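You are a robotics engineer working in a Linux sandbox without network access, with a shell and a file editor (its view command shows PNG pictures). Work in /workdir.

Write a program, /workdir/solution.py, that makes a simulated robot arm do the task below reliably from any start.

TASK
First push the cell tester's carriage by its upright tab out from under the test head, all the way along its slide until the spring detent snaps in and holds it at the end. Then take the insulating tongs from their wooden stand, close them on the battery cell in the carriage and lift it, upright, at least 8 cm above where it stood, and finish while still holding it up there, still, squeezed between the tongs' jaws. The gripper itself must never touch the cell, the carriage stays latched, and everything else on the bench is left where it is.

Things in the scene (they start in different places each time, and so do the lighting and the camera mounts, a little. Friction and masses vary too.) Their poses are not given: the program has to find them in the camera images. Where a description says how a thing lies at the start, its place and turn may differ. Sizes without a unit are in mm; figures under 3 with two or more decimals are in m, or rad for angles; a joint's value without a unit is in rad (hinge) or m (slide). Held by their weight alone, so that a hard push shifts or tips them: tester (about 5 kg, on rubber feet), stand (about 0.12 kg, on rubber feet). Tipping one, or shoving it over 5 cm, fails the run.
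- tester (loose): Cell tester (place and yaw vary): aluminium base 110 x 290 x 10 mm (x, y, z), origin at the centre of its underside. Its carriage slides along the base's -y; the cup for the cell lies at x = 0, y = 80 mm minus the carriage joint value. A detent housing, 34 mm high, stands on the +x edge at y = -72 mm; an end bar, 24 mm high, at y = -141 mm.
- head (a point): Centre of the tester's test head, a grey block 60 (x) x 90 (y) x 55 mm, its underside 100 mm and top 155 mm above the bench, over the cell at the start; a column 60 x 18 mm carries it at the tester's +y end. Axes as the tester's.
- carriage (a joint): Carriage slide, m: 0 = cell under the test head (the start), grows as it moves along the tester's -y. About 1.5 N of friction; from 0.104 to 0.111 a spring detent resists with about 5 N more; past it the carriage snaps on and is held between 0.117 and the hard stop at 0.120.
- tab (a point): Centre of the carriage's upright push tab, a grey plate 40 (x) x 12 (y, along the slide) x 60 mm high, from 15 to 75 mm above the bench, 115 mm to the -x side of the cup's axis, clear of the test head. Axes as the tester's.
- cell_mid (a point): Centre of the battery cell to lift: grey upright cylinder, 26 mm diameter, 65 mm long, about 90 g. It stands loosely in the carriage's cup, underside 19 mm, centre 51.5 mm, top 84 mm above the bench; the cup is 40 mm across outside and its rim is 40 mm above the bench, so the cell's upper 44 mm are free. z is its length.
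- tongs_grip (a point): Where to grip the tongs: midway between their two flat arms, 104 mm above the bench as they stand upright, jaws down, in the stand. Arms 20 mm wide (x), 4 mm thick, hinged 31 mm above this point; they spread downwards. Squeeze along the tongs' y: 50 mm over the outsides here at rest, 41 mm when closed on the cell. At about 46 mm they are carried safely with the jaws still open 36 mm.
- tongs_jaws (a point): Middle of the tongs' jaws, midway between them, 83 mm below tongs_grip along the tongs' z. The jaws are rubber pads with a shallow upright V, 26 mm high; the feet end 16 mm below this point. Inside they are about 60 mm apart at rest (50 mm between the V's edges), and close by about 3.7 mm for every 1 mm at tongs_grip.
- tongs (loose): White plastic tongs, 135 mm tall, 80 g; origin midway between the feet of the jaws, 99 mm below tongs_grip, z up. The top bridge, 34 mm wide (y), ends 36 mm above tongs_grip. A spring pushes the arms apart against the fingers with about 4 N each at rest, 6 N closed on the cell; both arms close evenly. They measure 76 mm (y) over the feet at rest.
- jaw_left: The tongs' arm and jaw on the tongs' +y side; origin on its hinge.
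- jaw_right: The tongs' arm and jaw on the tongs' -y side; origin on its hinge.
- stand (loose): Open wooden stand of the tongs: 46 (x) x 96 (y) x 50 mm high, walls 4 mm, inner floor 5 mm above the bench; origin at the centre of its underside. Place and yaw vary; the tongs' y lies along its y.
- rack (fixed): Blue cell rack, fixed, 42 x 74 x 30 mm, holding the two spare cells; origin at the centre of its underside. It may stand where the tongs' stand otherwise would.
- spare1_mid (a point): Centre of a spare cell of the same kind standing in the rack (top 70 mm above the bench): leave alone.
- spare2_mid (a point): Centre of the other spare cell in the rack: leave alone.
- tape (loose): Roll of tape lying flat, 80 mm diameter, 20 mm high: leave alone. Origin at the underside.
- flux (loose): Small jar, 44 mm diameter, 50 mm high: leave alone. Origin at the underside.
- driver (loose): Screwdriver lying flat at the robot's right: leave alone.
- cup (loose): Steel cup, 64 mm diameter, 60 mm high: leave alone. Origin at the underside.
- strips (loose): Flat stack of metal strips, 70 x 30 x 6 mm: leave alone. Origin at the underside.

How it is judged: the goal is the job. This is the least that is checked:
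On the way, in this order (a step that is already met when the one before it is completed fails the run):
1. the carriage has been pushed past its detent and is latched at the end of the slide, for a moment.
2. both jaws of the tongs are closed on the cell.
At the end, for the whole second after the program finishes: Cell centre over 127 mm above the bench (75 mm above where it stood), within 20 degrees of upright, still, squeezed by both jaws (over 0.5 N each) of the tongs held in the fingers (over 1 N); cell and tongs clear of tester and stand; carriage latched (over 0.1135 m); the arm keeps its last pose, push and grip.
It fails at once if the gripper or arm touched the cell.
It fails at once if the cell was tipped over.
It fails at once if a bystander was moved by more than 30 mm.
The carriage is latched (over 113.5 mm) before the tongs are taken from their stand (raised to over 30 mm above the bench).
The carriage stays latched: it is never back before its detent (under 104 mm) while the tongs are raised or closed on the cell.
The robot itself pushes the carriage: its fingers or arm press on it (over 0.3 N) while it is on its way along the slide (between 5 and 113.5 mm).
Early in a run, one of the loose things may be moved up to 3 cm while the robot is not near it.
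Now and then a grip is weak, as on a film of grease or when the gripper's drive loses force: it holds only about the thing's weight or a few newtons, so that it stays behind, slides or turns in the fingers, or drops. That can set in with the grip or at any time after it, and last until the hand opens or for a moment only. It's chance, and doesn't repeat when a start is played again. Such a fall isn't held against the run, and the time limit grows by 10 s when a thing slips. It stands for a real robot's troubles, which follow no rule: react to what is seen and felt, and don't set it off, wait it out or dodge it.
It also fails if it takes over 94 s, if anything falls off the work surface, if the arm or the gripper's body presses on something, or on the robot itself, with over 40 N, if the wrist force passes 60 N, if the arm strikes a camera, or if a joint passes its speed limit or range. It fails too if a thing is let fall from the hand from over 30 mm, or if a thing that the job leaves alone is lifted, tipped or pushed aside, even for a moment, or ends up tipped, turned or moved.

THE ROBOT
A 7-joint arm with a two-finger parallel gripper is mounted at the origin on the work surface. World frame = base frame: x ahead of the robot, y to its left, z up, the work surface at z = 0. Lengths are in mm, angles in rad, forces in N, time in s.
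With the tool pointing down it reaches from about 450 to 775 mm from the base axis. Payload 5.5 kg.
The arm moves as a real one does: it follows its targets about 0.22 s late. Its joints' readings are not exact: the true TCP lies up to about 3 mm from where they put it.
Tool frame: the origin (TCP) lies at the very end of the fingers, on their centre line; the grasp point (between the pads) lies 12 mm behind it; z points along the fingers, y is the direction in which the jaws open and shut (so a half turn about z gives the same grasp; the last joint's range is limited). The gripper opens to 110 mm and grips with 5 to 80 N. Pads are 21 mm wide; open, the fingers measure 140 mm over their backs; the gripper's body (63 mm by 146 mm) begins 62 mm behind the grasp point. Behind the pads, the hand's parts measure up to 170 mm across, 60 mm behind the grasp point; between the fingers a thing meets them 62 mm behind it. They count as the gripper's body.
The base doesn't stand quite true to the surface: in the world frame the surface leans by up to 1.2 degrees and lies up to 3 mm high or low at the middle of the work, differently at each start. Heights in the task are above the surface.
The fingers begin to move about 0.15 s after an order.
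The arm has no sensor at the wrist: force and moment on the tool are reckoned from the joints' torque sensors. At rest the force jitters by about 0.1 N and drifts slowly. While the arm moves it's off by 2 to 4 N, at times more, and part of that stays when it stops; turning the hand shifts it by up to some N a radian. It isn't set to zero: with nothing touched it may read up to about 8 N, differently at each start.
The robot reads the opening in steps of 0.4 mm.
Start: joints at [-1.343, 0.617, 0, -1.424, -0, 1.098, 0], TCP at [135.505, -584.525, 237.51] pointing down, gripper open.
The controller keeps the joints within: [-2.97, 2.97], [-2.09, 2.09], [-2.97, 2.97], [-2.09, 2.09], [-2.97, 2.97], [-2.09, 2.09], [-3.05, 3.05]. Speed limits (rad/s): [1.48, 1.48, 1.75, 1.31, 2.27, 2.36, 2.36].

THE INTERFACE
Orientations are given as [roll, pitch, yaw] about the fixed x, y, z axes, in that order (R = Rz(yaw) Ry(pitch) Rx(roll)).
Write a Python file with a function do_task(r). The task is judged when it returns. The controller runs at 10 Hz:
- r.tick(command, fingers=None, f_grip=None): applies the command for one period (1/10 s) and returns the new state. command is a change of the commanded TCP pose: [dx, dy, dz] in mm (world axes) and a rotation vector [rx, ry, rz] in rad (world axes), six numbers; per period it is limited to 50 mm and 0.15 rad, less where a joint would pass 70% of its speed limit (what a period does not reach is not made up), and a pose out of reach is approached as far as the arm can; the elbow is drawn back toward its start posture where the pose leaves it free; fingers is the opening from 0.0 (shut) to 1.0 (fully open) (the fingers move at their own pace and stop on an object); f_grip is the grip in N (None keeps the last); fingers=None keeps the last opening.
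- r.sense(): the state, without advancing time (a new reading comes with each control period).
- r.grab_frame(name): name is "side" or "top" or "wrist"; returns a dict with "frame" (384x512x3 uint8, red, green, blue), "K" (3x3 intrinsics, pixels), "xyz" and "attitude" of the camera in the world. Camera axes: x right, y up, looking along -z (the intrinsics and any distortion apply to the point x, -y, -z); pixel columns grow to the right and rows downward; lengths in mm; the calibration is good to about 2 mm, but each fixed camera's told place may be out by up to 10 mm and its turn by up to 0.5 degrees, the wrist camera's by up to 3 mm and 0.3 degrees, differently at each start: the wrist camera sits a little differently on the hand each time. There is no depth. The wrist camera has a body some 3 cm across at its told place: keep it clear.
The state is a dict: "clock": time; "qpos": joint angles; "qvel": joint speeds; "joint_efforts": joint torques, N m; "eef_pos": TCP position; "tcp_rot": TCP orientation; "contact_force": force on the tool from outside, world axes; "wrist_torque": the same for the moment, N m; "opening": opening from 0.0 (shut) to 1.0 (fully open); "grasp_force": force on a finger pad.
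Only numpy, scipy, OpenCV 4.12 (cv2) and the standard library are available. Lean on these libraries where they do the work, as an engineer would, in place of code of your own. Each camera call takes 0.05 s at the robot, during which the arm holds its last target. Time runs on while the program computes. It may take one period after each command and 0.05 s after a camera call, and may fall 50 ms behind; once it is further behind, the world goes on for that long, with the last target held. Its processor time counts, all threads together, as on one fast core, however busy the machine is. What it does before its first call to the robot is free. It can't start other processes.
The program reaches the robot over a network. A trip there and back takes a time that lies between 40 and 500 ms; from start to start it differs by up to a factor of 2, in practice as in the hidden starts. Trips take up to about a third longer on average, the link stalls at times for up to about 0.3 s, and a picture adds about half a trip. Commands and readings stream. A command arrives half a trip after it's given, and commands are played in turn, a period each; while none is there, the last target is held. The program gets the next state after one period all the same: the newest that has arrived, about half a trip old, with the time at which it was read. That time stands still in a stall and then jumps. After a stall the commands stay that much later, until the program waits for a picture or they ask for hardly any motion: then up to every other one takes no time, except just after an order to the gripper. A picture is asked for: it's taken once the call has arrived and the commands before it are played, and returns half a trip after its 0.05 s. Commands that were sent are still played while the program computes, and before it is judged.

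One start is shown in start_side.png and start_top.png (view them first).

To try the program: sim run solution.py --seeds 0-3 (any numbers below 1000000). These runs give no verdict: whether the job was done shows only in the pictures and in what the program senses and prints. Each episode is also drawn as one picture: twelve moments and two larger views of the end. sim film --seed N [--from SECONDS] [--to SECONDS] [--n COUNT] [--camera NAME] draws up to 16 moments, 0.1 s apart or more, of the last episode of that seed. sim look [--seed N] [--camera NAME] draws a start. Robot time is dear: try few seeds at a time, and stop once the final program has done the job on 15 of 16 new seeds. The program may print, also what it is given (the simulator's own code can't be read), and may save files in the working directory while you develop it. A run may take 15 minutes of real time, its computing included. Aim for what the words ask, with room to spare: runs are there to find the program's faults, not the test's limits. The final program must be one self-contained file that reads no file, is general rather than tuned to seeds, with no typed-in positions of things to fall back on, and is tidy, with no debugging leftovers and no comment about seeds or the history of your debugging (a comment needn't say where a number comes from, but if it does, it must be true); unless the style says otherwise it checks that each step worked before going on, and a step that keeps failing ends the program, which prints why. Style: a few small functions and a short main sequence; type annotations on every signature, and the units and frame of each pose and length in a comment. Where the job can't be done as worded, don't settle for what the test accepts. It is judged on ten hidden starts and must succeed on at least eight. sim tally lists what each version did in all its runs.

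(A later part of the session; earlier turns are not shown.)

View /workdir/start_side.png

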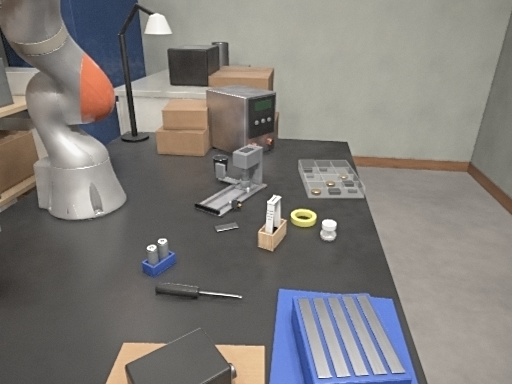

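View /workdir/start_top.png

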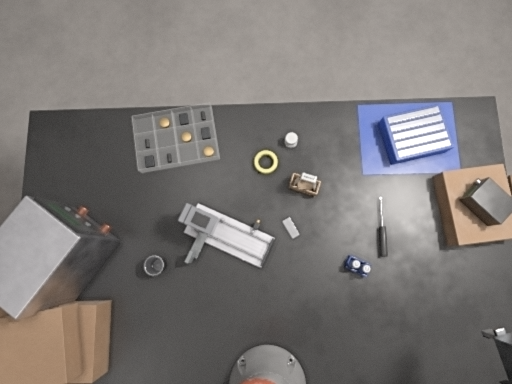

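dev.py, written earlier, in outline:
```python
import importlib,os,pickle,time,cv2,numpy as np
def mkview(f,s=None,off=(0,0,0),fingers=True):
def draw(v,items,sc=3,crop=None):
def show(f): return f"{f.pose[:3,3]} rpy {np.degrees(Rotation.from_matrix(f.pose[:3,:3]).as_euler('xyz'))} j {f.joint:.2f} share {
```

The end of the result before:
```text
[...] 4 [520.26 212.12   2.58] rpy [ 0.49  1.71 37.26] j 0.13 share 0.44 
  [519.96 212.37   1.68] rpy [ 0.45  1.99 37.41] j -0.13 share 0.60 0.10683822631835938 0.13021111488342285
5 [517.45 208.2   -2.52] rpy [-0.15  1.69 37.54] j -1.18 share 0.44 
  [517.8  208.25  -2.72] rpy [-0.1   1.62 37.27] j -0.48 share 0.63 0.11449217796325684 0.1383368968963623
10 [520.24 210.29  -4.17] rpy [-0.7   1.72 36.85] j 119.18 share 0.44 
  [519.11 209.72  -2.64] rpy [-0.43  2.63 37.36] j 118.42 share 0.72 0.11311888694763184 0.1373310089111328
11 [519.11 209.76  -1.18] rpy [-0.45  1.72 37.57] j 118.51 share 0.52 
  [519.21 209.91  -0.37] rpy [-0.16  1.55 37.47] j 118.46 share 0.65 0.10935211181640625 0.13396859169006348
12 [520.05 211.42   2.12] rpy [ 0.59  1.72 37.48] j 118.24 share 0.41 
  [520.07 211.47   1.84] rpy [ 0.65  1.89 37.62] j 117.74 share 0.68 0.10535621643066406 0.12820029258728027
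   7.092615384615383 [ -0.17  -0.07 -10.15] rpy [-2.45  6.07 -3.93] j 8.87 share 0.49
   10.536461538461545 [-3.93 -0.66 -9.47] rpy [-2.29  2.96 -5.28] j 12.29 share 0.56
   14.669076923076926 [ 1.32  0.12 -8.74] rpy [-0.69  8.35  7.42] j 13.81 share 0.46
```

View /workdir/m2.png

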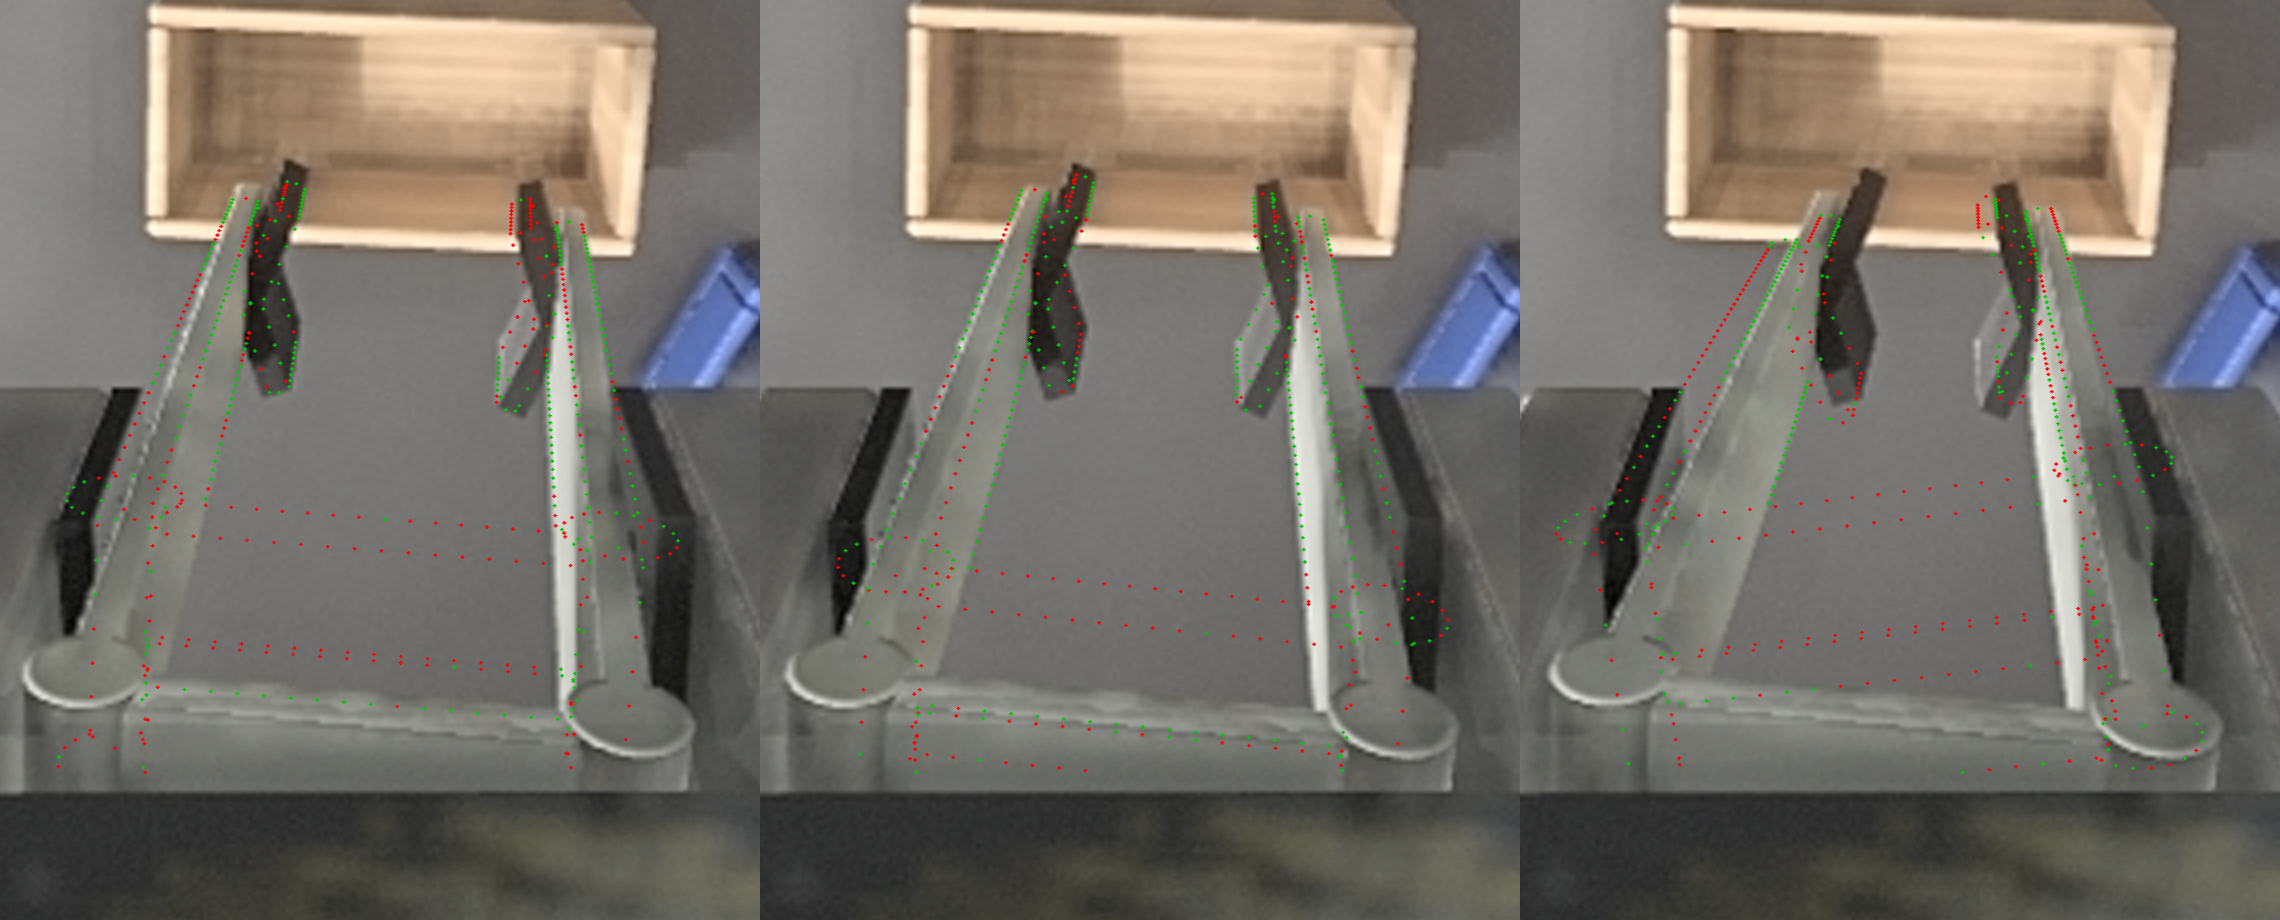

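```bash
cd /workdir; cat > cal.py <<'E'
from dev import *
o,l=pickle.load(open('data/ex1.pkl','rb'))
off=np.array([1,2.58,-1.5])
def bundle(build,P,views,reaches=(4,4,3,3,2,2,2,1.5,1.5)):
    names=list(P); x0=np.array([P[n][0] for n in names],float); sg=np.array([P[n][1] for n in names],float); x=x0.copy()
    for reach in reaches:
        H=np.eye(len(x)); g=-(x-x0)/sg; sh=[]
        for k in range(len(views)):
            d=dict(zip(names,x)); v,s=build(d,k); i,p,n=seen_edges(v,s); gap,f=nearest_edges(v.image,p,n,reach)
            J=[]
            for j in range(len(x)):
                d2=dict(d); d2[names[j]]+=.01*sg[j]; v2,s2=build(d2,k); J.append(((v2.project(s2.points[i])-p)*n).sum(1)/.01)
            J=np.array(J).T; w=f/(1+(gap/(.35*reach))**2); H+=J.T*w@J; g+=J.T*w@gap; sh.append(np.mean((f>.3)&(abs(gap)<.8)))
        x+=np.linalg.solve(H,g)*sg
    print(np.array(sh)); sd=np.sqrt(np.diag(np.linalg.inv(H)))*sg
    for n,a,b,c in zip(names,x0,x,sd): print(f'{n}: {a:.3f}->{b:.3f}±{c:.3f}',end=' | ')
    print(); return dict(zip(names,x))
def camfix(v,d):
    C=v.camera@pose((d['cx'],d['cy'],d['cz']),(d['ca'],d['cb'],d['cc'])); K=v.K.copy();K[:2,:2]*=1+d['f']
    return View(v.image,K,C,v.solids)
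CP=dict(cx=(0,1),cy=(0,1),cz=(0,1),ca=(0,.004),cb=(0,.004),cc=(0,.004),f=(0,.005))
if __name__=='__main__':
    ids=[3,4,5,6,7,10,11,12]; VS=[mkview(*o[i][1:],off) for i in ids]
    def tester(d,q):
        y=80-q
        return join(box((0,0,5),(110,290,10),7),box((0,d['ey'],17),(d['ew'],d['et'],14),10),
          box((0,d['hy'],127.5),(d['hw'],d['hl'],55),8),box((0,d['coly'],82.5),(d['hw'],d['colt'],145),10),
          box((0,d['py'],155.5),(d['pw'],d['pl'],1),7),box((d['dx'],-72,25),(d['dw'],d['dl'],18),7),
          box((-115,y+d['ty'],45),(d['tw'],d['tt'],60),4),box((d['ax'],y,d['az']),(d['al'],d['aw'],4),5),
          *([ring(pose((d['lx'],y+d['ly'],d['lz'])),d['r1'],40),ring(pose((d['lx'],y+d['ly'],d['lz'])),d['r2'],24)]))
    P=dict(x=(519.5,3),y=(210.5,3),z=(0,3),a=(0,.02),b=(.025,.02),c=(.653,.02),q=(118.3,2),ey=(-141,1),ew=(100,4),et=(8,2),hy=(80,1),hw=(60,1),hl=(90,1),coly=(134,2),colt=(18,1),py=(80,1),pw=(40,2),pl=(50,2),dx=(62,2),dw=(24,2),dl=(16,2),ty=(0,1),tw=(40,1),tt=(12,1),ax=(-70,3),az=(17,2),al=(80,4),aw=(30,2),lx=(0,1),ly=(0,1),lz=(84,1),r1=(12.2,1),r2=(6,1),**CP)
    for k in range(len(ids)):
        for a in 'xyz': P[f'{a}{k}']=(0,.4)
    def build(d,k):
        return camfix(VS[k],d),tester(d,d['q'] if ids[k]>9 else 0).at(pose((d['x']+d[f'x{k}'],d['y']+d[f'y{k}'],d['z']+d[f'z{k}']),(d['a'],d['b'],d['c'])))
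    d=bundle(build,P,ids)
    grid([draw(build(d,k)[0],[build(d,k)[1]],2) for k in (0,1,2,4,6,7)],2,'m1.png')
E
time python3 cal.py
```

View /workdir/m1.png

```text
[0.75 0.7  0.61 0.76 0.51 0.79 0.75 0.78]
x: 519.500->520.201±0.240 | y: 210.500->210.217±0.281 | z: 0.000->2.116±0.807 | a: 0.000->0.013±0.001 | b: 0.025->0.030±0.001 | c: 0.653->0.649±0.002 | q: 118.300->118.454±0.131 | ey: -141.000->-141.785±0.172 | ew: 100.000->99.506±0.486 | et: 8.000->7.224±0.177 | hy: 80.000->80.782±0.196 | hw: 60.000->62.000±0.146 | hl: 90.000->87.764±0.188 | coly: 134.000->133.839±0.206 | colt: 18.000->18.638±0.222 | py: 80.000->80.820±0.220 | pw: 40.000->40.066±0.212 | pl: 50.000->50.427±0.204 | dx: 62.000->63.303±0.169 | dw: 24.000->22.936±0.298 | dl: 16.000->15.448±0.277 | ty: 0.000->0.207±0.098 | tw: 40.000->38.630±0.238 | tt: 12.000->11.326±0.114 | ax: -70.000->-70.272±0.252 | az: 17.000->19.104±0.328 | al: 80.000->80.778±0.504 | aw: 30.000->30.396±0.131 | lx: 0.000->-2.098±0.112 | ly: 0.000->0.609±0.149 | lz: 84.000->84.449±0.483 | r1: 12.200->10.951±0.077 | r2: 6.000->6.053±0.105 | cx: 0.000->0.405±0.374 | cy: 0.000->-0.102±0.476 | cz: 0.000->0.049±0.764 | ca: 0.000->0.001±0.001 | cb: 0.000->0.000±0.001 | cc: 0.000->0.003±0.002 | f: 0.000->-0.008±0.002 | x0: 0.000->-0.098±0.194 | y0: 0.000->-0.200±0.199 | z0: 0.000->-0.204±0.276 | x1: 0.000->0.376±0.298 | y1: 0.000->0.124±0.314 | z1: 0.000->0.199±0.274 | x2: 0.000->-0.098±0.249 | y2: 0.000->-0.179±0.231 | z2: 0.000->-0.147±0.256 | x3: 0.000->0.215±0.192 | y3: 0.000->-0.455±0.234 | z3: 0.000->0.005±0.358 | x4: 0.000->-0.038±0.217 | y4: 0.000->0.408±0.276 | z4: 0.000->0.092±0.339 | x5: 0.000->-0.066±0.189 | y5: 0.000->0.229±0.199 | z5: 0.000->-0.159±0.244 | x6: 0.000->0.047±0.193 | y6: 0.000->0.222±0.219 | z6: 0.000->0.072±0.256 | x7: 0.000->-0.326±0.299 | y7: 0.000->-0.155±0.307 | z7: 0.000->0.179±0.271 | 

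real	0m12.264s
user	0m31.492s
sys	0m0.100s
```

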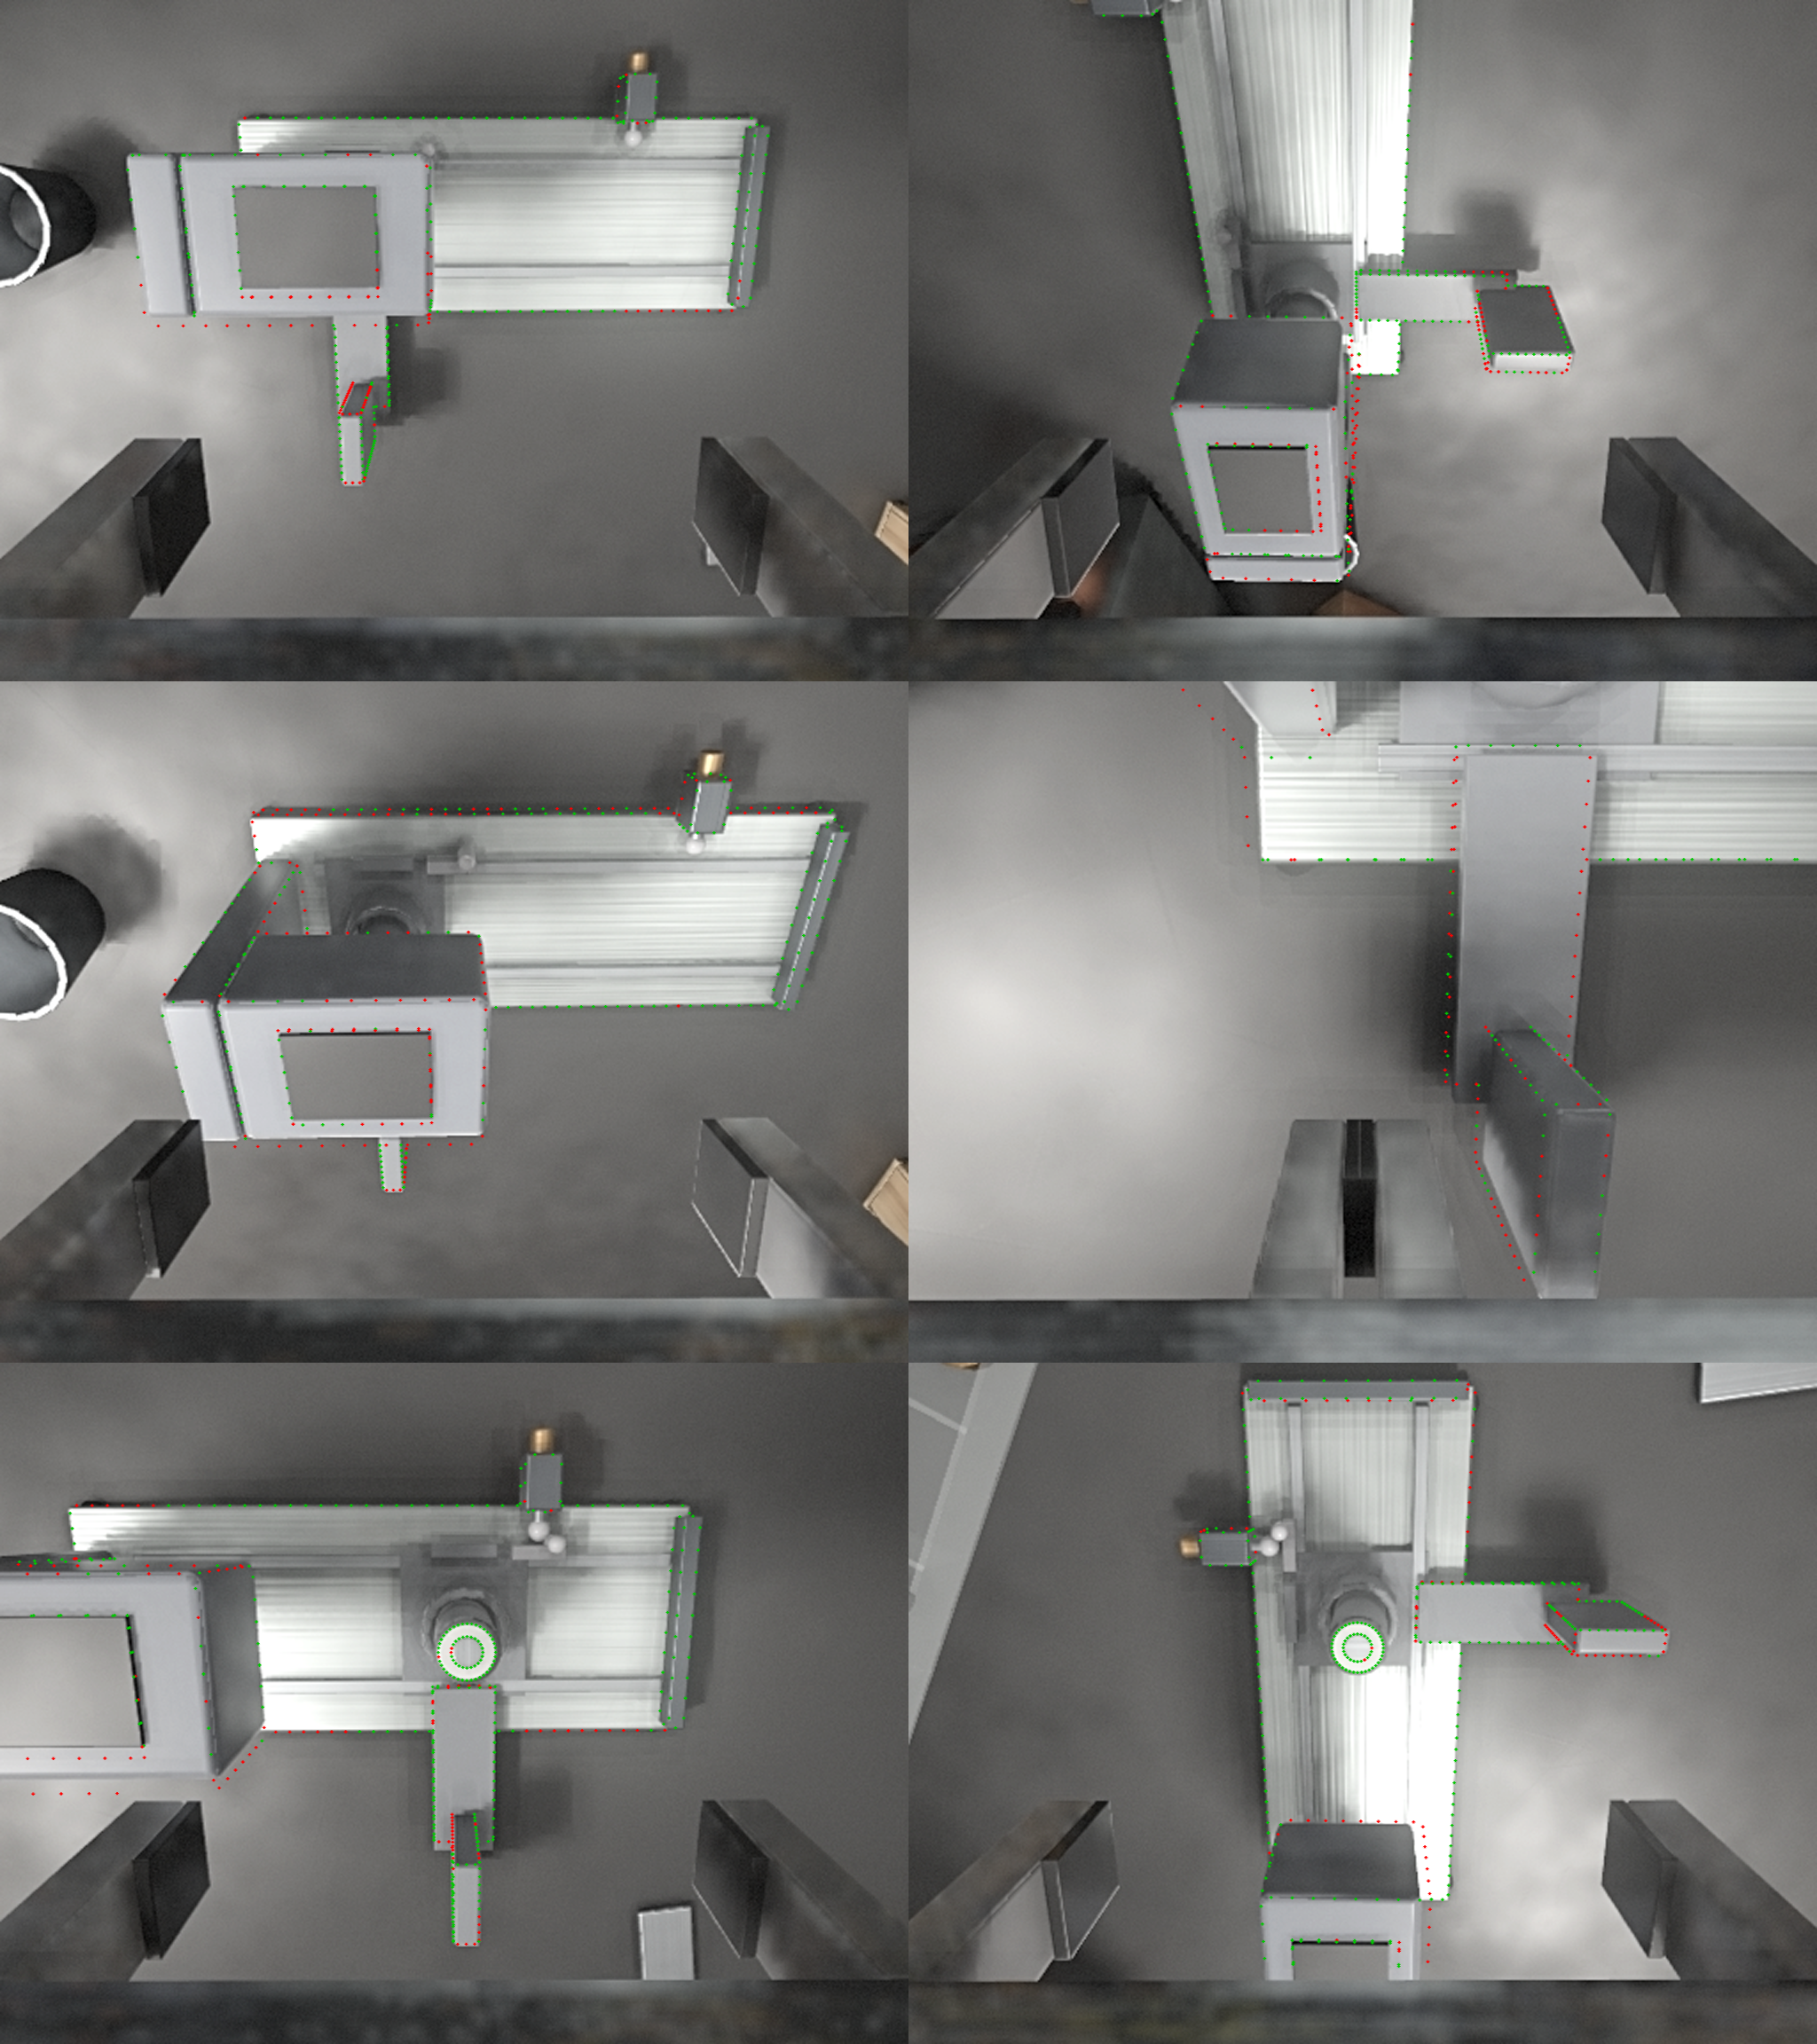

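```bash
cd /workdir; sed -i "s/b=(.025,.02)/b=(.012,.02)/; s/hw=(60,1)/hw=(59,1)/; s/pw=(40,2)/pw=(36,2)/; s/r1=(12.2,1)/r1=(11,1)/; s/az=(17,2)/az=(19,2)/" cal.py; sed -i "s/reaches=(4,4,3,3,2,2,2,1.5,1.5)/reaches=(6,6,5,4,4,3,3,2,2,2,1.5,1.5)/" cal.py; OMP_NUM_THREADS=1 python3 cal.py
```

View /workdir/m1.png

```text
[0.83 0.66 0.72 0.72 0.66 0.83 0.81 0.78]
x: 519.500->520.333±0.240 | y: 210.500->209.848±0.281 | z: 0.000->2.290±0.798 | a: 0.000->0.010±0.001 | b: 0.012->0.040±0.001 | c: 0.653->0.653±0.002 | q: 118.300->118.470±0.132 | ey: -141.000->-141.829±0.176 | ew: 100.000->99.824±0.520 | et: 8.000->7.190±0.191 | hy: 80.000->80.898±0.189 | hw: 59.000->60.145±0.137 | hl: 90.000->88.413±0.185 | coly: 134.000->134.332±0.203 | colt: 18.000->18.767±0.235 | py: 80.000->81.080±0.218 | pw: 36.000->36.727±0.130 | pl: 50.000->50.559±0.214 | dx: 62.000->63.256±0.171 | dw: 24.000->23.002±0.306 | dl: 16.000->15.474±0.280 | ty: 0.000->0.161±0.093 | tw: 40.000->37.379±0.217 | tt: 12.000->11.485±0.119 | ax: -70.000->-72.075±0.176 | az: 19.000->19.733±0.321 | al: 80.000->86.249±0.342 | aw: 30.000->30.238±0.113 | lx: 0.000->-2.887±0.106 | ly: 0.000->0.606±0.147 | lz: 84.000->84.591±0.482 | r1: 11.000->10.922±0.077 | r2: 6.000->6.062±0.104 | cx: 0.000->-0.696±0.372 | cy: 0.000->-0.156±0.474 | cz: 0.000->-0.634±0.758 | ca: 0.000->0.001±0.001 | cb: 0.000->0.004±0.001 | cc: 0.000->0.000±0.002 | f: 0.000->-0.008±0.002 | x0: 0.000->0.286±0.193 | y0: 0.000->-0.157±0.198 | z0: 0.000->-0.248±0.279 | x1: 0.000->0.402±0.297 | y1: 0.000->0.193±0.315 | z1: 0.000->0.254±0.274 | x2: 0.000->-0.230±0.248 | y2: 0.000->-0.421±0.230 | z2: 0.000->-0.006±0.250 | x3: 0.000->-0.111±0.194 | y3: 0.000->-0.123±0.232 | z3: 0.000->-0.018±0.348 | x4: 0.000->0.053±0.212 | y4: 0.000->-0.363±0.274 | z4: 0.000->-0.171±0.317 | x5: 0.000->0.065±0.188 | y5: 0.000->0.553±0.197 | z5: 0.000->-0.160±0.245 | x6: 0.000->0.021±0.193 | y6: 0.000->0.523±0.217 | z6: 0.000->0.201±0.254 | x7: 0.000->-0.471±0.298 | y7: 0.000->-0.216±0.308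 | z7: 0.000->0.189±0.276 |
```

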